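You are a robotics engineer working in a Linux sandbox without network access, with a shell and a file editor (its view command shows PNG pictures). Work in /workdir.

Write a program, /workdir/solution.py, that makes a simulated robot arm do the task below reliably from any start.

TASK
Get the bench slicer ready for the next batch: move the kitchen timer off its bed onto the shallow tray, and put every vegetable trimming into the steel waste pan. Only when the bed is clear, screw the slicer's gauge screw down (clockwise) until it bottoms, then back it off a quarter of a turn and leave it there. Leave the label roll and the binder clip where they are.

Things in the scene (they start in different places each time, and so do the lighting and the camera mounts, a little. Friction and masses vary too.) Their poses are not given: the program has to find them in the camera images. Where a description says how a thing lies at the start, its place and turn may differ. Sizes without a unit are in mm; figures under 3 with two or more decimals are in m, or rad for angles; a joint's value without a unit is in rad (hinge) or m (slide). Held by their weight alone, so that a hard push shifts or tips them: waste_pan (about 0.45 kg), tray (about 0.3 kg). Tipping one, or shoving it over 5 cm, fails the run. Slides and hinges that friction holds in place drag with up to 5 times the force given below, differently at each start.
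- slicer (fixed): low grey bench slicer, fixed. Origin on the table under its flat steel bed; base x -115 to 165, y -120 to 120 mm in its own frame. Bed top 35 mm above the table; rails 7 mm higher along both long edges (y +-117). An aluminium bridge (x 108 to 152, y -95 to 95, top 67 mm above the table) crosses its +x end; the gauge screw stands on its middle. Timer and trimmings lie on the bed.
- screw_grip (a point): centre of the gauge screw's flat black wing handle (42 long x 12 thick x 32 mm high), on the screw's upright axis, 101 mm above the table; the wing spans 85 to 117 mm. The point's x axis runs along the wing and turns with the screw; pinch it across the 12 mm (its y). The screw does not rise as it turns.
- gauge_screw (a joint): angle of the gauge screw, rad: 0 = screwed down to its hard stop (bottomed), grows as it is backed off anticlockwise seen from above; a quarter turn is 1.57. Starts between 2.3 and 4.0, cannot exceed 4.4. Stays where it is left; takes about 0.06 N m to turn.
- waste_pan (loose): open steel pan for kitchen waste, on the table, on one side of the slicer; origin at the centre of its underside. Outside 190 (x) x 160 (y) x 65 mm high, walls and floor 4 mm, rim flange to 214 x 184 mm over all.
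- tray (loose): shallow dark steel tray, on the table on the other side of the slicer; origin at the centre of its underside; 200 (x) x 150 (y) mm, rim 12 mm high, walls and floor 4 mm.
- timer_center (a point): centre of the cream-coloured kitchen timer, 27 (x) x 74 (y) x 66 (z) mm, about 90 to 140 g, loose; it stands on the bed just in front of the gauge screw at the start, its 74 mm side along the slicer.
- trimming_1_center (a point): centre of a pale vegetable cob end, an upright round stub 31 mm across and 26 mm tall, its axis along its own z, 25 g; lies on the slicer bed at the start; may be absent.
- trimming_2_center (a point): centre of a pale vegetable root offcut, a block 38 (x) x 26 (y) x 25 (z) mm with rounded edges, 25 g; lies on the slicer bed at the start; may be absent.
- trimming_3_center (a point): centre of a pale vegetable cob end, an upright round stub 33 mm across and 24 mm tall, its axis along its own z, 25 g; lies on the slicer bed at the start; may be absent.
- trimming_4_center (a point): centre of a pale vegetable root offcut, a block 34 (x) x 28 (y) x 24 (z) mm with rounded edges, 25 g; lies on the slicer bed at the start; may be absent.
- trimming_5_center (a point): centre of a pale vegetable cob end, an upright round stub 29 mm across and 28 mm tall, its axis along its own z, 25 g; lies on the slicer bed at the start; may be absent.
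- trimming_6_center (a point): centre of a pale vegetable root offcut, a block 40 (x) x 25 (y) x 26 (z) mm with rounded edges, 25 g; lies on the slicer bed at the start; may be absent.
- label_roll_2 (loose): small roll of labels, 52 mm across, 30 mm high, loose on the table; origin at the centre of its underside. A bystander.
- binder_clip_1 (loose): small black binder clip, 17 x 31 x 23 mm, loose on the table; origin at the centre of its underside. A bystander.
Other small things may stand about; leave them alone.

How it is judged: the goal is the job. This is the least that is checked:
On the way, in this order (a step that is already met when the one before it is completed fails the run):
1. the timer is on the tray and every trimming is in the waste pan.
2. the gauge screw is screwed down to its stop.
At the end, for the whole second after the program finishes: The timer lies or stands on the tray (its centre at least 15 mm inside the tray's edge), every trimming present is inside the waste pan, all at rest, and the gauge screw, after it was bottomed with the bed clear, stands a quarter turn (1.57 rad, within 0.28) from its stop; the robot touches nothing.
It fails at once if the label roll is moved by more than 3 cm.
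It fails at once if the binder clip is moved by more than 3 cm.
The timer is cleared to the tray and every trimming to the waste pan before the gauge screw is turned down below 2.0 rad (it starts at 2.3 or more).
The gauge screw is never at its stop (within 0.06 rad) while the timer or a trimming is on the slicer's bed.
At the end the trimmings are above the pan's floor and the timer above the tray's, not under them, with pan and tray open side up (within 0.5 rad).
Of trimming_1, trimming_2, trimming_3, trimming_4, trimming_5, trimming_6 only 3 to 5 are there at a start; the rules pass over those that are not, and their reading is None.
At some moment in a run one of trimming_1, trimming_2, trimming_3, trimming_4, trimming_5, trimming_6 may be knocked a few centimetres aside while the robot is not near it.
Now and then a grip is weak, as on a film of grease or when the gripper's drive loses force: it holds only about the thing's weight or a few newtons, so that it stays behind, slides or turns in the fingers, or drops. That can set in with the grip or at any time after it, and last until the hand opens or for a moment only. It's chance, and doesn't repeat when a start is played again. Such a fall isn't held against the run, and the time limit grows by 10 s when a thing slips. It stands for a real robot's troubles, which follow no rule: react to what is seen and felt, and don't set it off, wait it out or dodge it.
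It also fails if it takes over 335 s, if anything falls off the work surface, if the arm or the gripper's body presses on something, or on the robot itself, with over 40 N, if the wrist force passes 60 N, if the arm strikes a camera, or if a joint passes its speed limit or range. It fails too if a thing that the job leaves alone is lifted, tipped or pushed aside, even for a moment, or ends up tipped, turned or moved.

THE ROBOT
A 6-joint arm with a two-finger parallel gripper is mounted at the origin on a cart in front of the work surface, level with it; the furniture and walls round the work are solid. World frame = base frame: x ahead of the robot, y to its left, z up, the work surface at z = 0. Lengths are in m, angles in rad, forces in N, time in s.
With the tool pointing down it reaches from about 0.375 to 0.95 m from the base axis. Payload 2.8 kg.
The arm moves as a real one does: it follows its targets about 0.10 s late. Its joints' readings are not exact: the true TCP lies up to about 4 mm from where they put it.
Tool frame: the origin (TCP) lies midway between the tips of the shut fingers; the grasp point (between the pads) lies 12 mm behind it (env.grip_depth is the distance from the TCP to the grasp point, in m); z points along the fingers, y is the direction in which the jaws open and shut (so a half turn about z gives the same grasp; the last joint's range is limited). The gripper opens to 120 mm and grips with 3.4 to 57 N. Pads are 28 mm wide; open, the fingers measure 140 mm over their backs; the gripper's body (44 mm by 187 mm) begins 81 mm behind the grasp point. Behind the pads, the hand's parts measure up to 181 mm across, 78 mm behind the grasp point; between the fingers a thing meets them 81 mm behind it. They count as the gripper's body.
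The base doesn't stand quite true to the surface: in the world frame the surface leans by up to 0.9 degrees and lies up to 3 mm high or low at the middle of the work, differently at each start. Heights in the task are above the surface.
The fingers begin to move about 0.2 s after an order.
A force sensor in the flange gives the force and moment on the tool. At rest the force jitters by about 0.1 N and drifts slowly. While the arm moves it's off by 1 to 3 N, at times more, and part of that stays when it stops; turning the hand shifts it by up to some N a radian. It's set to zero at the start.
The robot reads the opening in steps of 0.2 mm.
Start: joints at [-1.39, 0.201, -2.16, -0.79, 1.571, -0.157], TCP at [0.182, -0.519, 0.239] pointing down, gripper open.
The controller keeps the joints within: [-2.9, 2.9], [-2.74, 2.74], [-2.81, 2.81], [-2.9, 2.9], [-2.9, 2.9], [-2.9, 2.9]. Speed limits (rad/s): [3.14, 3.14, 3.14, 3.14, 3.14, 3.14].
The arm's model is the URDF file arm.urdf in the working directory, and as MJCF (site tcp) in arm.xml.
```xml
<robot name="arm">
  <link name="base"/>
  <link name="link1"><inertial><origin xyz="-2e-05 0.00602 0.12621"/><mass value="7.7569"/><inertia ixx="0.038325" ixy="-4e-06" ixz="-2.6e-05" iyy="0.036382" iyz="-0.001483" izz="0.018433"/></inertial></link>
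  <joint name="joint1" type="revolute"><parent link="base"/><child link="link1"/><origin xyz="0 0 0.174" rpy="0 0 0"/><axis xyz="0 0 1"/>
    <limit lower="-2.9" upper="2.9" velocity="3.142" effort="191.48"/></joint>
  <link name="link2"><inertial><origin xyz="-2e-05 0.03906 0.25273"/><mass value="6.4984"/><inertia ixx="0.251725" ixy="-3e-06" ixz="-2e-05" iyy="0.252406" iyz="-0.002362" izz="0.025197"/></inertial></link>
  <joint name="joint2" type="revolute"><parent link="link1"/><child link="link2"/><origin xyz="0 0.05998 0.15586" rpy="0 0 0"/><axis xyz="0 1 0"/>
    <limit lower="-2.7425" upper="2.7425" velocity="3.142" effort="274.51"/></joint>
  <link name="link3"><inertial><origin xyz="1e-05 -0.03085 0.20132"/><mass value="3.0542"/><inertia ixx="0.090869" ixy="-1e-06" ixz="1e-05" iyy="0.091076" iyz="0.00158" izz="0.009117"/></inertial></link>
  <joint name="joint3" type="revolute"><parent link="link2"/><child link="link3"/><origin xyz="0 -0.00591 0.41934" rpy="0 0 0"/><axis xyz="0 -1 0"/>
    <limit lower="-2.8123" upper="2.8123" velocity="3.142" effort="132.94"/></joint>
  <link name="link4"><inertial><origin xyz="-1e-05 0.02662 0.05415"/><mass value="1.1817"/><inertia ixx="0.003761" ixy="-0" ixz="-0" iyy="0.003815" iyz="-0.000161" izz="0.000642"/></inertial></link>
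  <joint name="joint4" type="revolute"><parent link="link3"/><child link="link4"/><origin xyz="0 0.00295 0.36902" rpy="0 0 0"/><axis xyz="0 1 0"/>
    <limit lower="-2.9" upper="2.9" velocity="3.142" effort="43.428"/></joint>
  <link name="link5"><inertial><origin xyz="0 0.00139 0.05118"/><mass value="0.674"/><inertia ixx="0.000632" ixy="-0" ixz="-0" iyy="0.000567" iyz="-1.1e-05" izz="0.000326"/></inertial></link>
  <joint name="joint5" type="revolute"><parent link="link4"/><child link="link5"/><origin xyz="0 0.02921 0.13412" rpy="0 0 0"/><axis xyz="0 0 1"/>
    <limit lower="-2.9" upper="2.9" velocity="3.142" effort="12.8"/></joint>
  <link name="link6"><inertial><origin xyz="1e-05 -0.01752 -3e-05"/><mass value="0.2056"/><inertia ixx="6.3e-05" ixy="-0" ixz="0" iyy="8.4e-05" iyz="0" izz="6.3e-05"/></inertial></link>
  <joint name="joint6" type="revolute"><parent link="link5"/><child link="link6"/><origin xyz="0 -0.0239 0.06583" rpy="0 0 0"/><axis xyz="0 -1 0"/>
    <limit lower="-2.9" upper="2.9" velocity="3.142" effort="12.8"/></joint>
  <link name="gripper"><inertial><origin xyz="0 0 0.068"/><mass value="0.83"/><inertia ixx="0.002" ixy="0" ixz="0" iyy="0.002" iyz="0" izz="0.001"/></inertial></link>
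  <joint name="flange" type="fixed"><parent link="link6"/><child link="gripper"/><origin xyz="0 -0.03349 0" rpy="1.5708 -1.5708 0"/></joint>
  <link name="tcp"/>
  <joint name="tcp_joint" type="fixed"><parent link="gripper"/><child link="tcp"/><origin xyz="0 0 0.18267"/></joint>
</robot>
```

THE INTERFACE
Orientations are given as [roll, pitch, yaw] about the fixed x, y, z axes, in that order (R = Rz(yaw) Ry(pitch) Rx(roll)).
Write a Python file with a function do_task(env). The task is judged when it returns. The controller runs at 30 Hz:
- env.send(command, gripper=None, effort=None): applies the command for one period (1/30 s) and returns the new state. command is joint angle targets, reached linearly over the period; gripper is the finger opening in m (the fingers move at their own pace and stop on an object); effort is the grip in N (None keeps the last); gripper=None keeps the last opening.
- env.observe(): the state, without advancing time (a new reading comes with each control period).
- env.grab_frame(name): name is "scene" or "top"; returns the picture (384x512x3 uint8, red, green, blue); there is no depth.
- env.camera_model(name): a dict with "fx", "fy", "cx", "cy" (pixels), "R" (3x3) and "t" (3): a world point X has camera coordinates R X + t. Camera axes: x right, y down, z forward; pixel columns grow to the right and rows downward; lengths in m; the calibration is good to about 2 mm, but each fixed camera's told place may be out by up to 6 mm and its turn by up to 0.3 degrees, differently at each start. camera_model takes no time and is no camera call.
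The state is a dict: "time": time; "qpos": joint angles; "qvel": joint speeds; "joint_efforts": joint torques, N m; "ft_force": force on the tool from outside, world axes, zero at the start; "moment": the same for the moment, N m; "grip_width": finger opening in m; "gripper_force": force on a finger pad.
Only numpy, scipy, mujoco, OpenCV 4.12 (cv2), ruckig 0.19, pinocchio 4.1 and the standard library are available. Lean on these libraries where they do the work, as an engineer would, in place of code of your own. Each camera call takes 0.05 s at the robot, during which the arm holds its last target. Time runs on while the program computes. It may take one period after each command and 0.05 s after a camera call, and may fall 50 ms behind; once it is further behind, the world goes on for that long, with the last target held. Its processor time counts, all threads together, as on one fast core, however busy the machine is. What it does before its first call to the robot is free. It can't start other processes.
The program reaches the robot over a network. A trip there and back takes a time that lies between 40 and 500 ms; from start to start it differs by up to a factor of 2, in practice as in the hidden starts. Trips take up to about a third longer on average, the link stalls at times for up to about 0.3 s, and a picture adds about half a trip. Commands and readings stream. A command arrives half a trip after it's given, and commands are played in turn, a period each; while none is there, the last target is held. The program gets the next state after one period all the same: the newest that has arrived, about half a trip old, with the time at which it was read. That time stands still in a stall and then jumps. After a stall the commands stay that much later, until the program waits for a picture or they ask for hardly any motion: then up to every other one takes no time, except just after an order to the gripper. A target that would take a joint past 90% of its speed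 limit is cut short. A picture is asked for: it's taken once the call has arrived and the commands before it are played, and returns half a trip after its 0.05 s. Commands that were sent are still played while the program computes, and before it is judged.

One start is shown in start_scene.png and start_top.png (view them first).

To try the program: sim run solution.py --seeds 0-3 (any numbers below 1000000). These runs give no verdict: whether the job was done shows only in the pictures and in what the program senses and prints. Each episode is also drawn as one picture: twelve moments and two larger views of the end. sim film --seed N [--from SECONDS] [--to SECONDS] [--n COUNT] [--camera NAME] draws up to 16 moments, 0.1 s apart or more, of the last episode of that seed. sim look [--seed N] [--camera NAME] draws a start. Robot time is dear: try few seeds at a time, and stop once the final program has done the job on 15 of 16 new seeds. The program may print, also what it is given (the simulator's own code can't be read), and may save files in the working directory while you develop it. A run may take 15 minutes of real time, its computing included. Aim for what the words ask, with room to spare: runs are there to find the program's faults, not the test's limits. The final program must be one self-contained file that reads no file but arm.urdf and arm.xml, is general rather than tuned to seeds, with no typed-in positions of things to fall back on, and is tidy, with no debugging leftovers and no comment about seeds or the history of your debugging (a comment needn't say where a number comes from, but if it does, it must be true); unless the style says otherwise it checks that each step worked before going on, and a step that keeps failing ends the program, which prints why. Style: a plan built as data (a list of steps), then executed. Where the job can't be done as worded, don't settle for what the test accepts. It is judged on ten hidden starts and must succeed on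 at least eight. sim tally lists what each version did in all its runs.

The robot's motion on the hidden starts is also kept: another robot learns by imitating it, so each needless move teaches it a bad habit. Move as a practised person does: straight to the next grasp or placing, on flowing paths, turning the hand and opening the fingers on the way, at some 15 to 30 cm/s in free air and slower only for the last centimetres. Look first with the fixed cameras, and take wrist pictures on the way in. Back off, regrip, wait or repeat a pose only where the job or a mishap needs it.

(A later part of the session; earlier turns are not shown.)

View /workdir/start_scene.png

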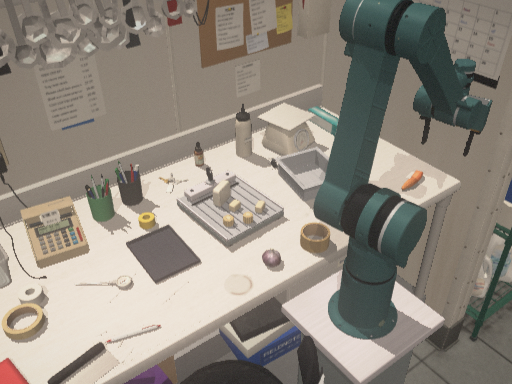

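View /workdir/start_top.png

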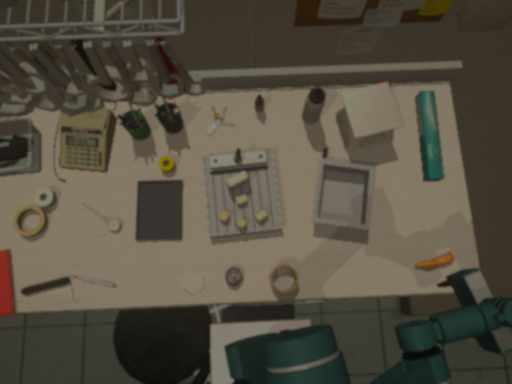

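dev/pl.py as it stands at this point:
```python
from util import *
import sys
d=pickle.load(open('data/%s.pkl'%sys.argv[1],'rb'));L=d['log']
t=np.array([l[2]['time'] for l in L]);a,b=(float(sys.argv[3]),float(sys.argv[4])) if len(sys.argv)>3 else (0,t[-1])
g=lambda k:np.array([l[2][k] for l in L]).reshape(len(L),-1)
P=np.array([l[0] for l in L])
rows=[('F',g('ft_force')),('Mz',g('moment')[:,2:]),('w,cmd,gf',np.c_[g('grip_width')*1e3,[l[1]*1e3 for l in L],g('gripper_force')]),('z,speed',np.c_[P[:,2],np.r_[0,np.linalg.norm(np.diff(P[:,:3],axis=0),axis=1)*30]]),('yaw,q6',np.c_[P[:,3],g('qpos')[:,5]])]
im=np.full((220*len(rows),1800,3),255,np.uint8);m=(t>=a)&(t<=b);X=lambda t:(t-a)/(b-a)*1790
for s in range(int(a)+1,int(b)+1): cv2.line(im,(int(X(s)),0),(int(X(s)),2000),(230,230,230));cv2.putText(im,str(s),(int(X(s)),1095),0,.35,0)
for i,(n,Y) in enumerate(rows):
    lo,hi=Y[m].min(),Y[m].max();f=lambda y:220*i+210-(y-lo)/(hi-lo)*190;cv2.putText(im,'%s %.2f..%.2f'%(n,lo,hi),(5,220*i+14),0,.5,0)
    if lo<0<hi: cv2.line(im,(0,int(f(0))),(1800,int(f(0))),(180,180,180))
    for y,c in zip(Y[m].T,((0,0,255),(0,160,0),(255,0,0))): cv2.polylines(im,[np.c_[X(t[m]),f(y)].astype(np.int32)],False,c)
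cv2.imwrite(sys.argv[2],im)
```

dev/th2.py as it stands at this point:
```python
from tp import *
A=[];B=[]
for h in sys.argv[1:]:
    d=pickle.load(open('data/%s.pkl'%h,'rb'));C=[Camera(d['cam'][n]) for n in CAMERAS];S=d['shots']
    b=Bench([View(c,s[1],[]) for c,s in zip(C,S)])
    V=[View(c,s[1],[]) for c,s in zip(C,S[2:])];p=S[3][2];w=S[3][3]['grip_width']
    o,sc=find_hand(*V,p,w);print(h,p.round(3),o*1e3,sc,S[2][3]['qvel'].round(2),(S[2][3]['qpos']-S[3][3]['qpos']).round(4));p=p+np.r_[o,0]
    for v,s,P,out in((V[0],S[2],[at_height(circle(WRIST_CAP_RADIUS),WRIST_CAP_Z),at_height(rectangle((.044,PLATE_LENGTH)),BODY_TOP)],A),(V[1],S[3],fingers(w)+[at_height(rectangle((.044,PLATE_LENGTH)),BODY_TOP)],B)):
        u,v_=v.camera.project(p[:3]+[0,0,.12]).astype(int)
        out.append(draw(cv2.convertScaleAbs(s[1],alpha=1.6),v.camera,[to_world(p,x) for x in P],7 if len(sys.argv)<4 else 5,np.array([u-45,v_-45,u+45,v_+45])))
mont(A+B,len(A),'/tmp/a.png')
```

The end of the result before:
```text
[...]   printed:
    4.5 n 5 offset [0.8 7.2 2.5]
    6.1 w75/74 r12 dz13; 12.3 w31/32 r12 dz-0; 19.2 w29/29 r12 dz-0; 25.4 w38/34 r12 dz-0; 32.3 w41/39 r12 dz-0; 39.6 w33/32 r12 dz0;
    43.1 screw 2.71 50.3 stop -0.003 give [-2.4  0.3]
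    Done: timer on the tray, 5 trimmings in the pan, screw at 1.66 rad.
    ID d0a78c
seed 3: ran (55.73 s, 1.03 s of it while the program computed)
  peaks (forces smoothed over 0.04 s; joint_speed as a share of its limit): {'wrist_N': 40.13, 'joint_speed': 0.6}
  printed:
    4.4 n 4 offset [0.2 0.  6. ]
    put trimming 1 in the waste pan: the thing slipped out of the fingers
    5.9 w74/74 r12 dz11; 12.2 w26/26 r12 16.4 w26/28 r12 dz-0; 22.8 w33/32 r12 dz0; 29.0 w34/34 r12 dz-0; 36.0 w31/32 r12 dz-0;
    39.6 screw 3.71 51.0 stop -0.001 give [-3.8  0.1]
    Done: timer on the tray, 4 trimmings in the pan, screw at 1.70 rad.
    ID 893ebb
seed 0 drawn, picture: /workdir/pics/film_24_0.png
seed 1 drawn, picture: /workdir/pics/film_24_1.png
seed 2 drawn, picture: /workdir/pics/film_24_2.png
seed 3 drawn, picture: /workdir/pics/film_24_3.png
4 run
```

```bash
cd /workdir/dev; python3 pl.py 893ebb /tmp/b.png 41 55; python3 pl.py 9c66df /tmp/c.png 17 55; python3 th2.py 526f57 9c66df d0a78c 893ebb
```

View /tmp/a.png

View /tmp/b.png

View /tmp/c.png

```text
526f57 [ 0.605 -0.009  0.14  -0.12 ] [-1.25  2.    1.5 ] 0.595470607475827 [-0.    0.    0.02 -0.02 -0.   -0.  ] [ 0.     -0.0004 -0.0011  0.0019  0.      0.0001]
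9c66df [0.586 0.056 0.14  0.   ] [-3.75  8.25  1.25] 0.6300495220825637 [ 0.    0.01  0.01 -0.02 -0.   -0.  ] [-0.     -0.0002 -0.0017  0.0024 -0.      0.    ]
d0a78c [ 0.574 -0.033  0.14   0.08 ] [0.25 7.   3.25] 0.6127025438230437 [-0.    0.01  0.02 -0.02  0.   -0.  ] [-0.     -0.     -0.0016  0.0022  0.      0.    ]
893ebb [ 0.565 -0.017  0.14  -0.08 ] [ 0.   -0.25  6.  ] 0.6404233906596577 [-0.    0.    0.   -0.02 -0.    0.  ] [-0.0001  0.0001 -0.0015  0.0021 -0.      0.0001]
```

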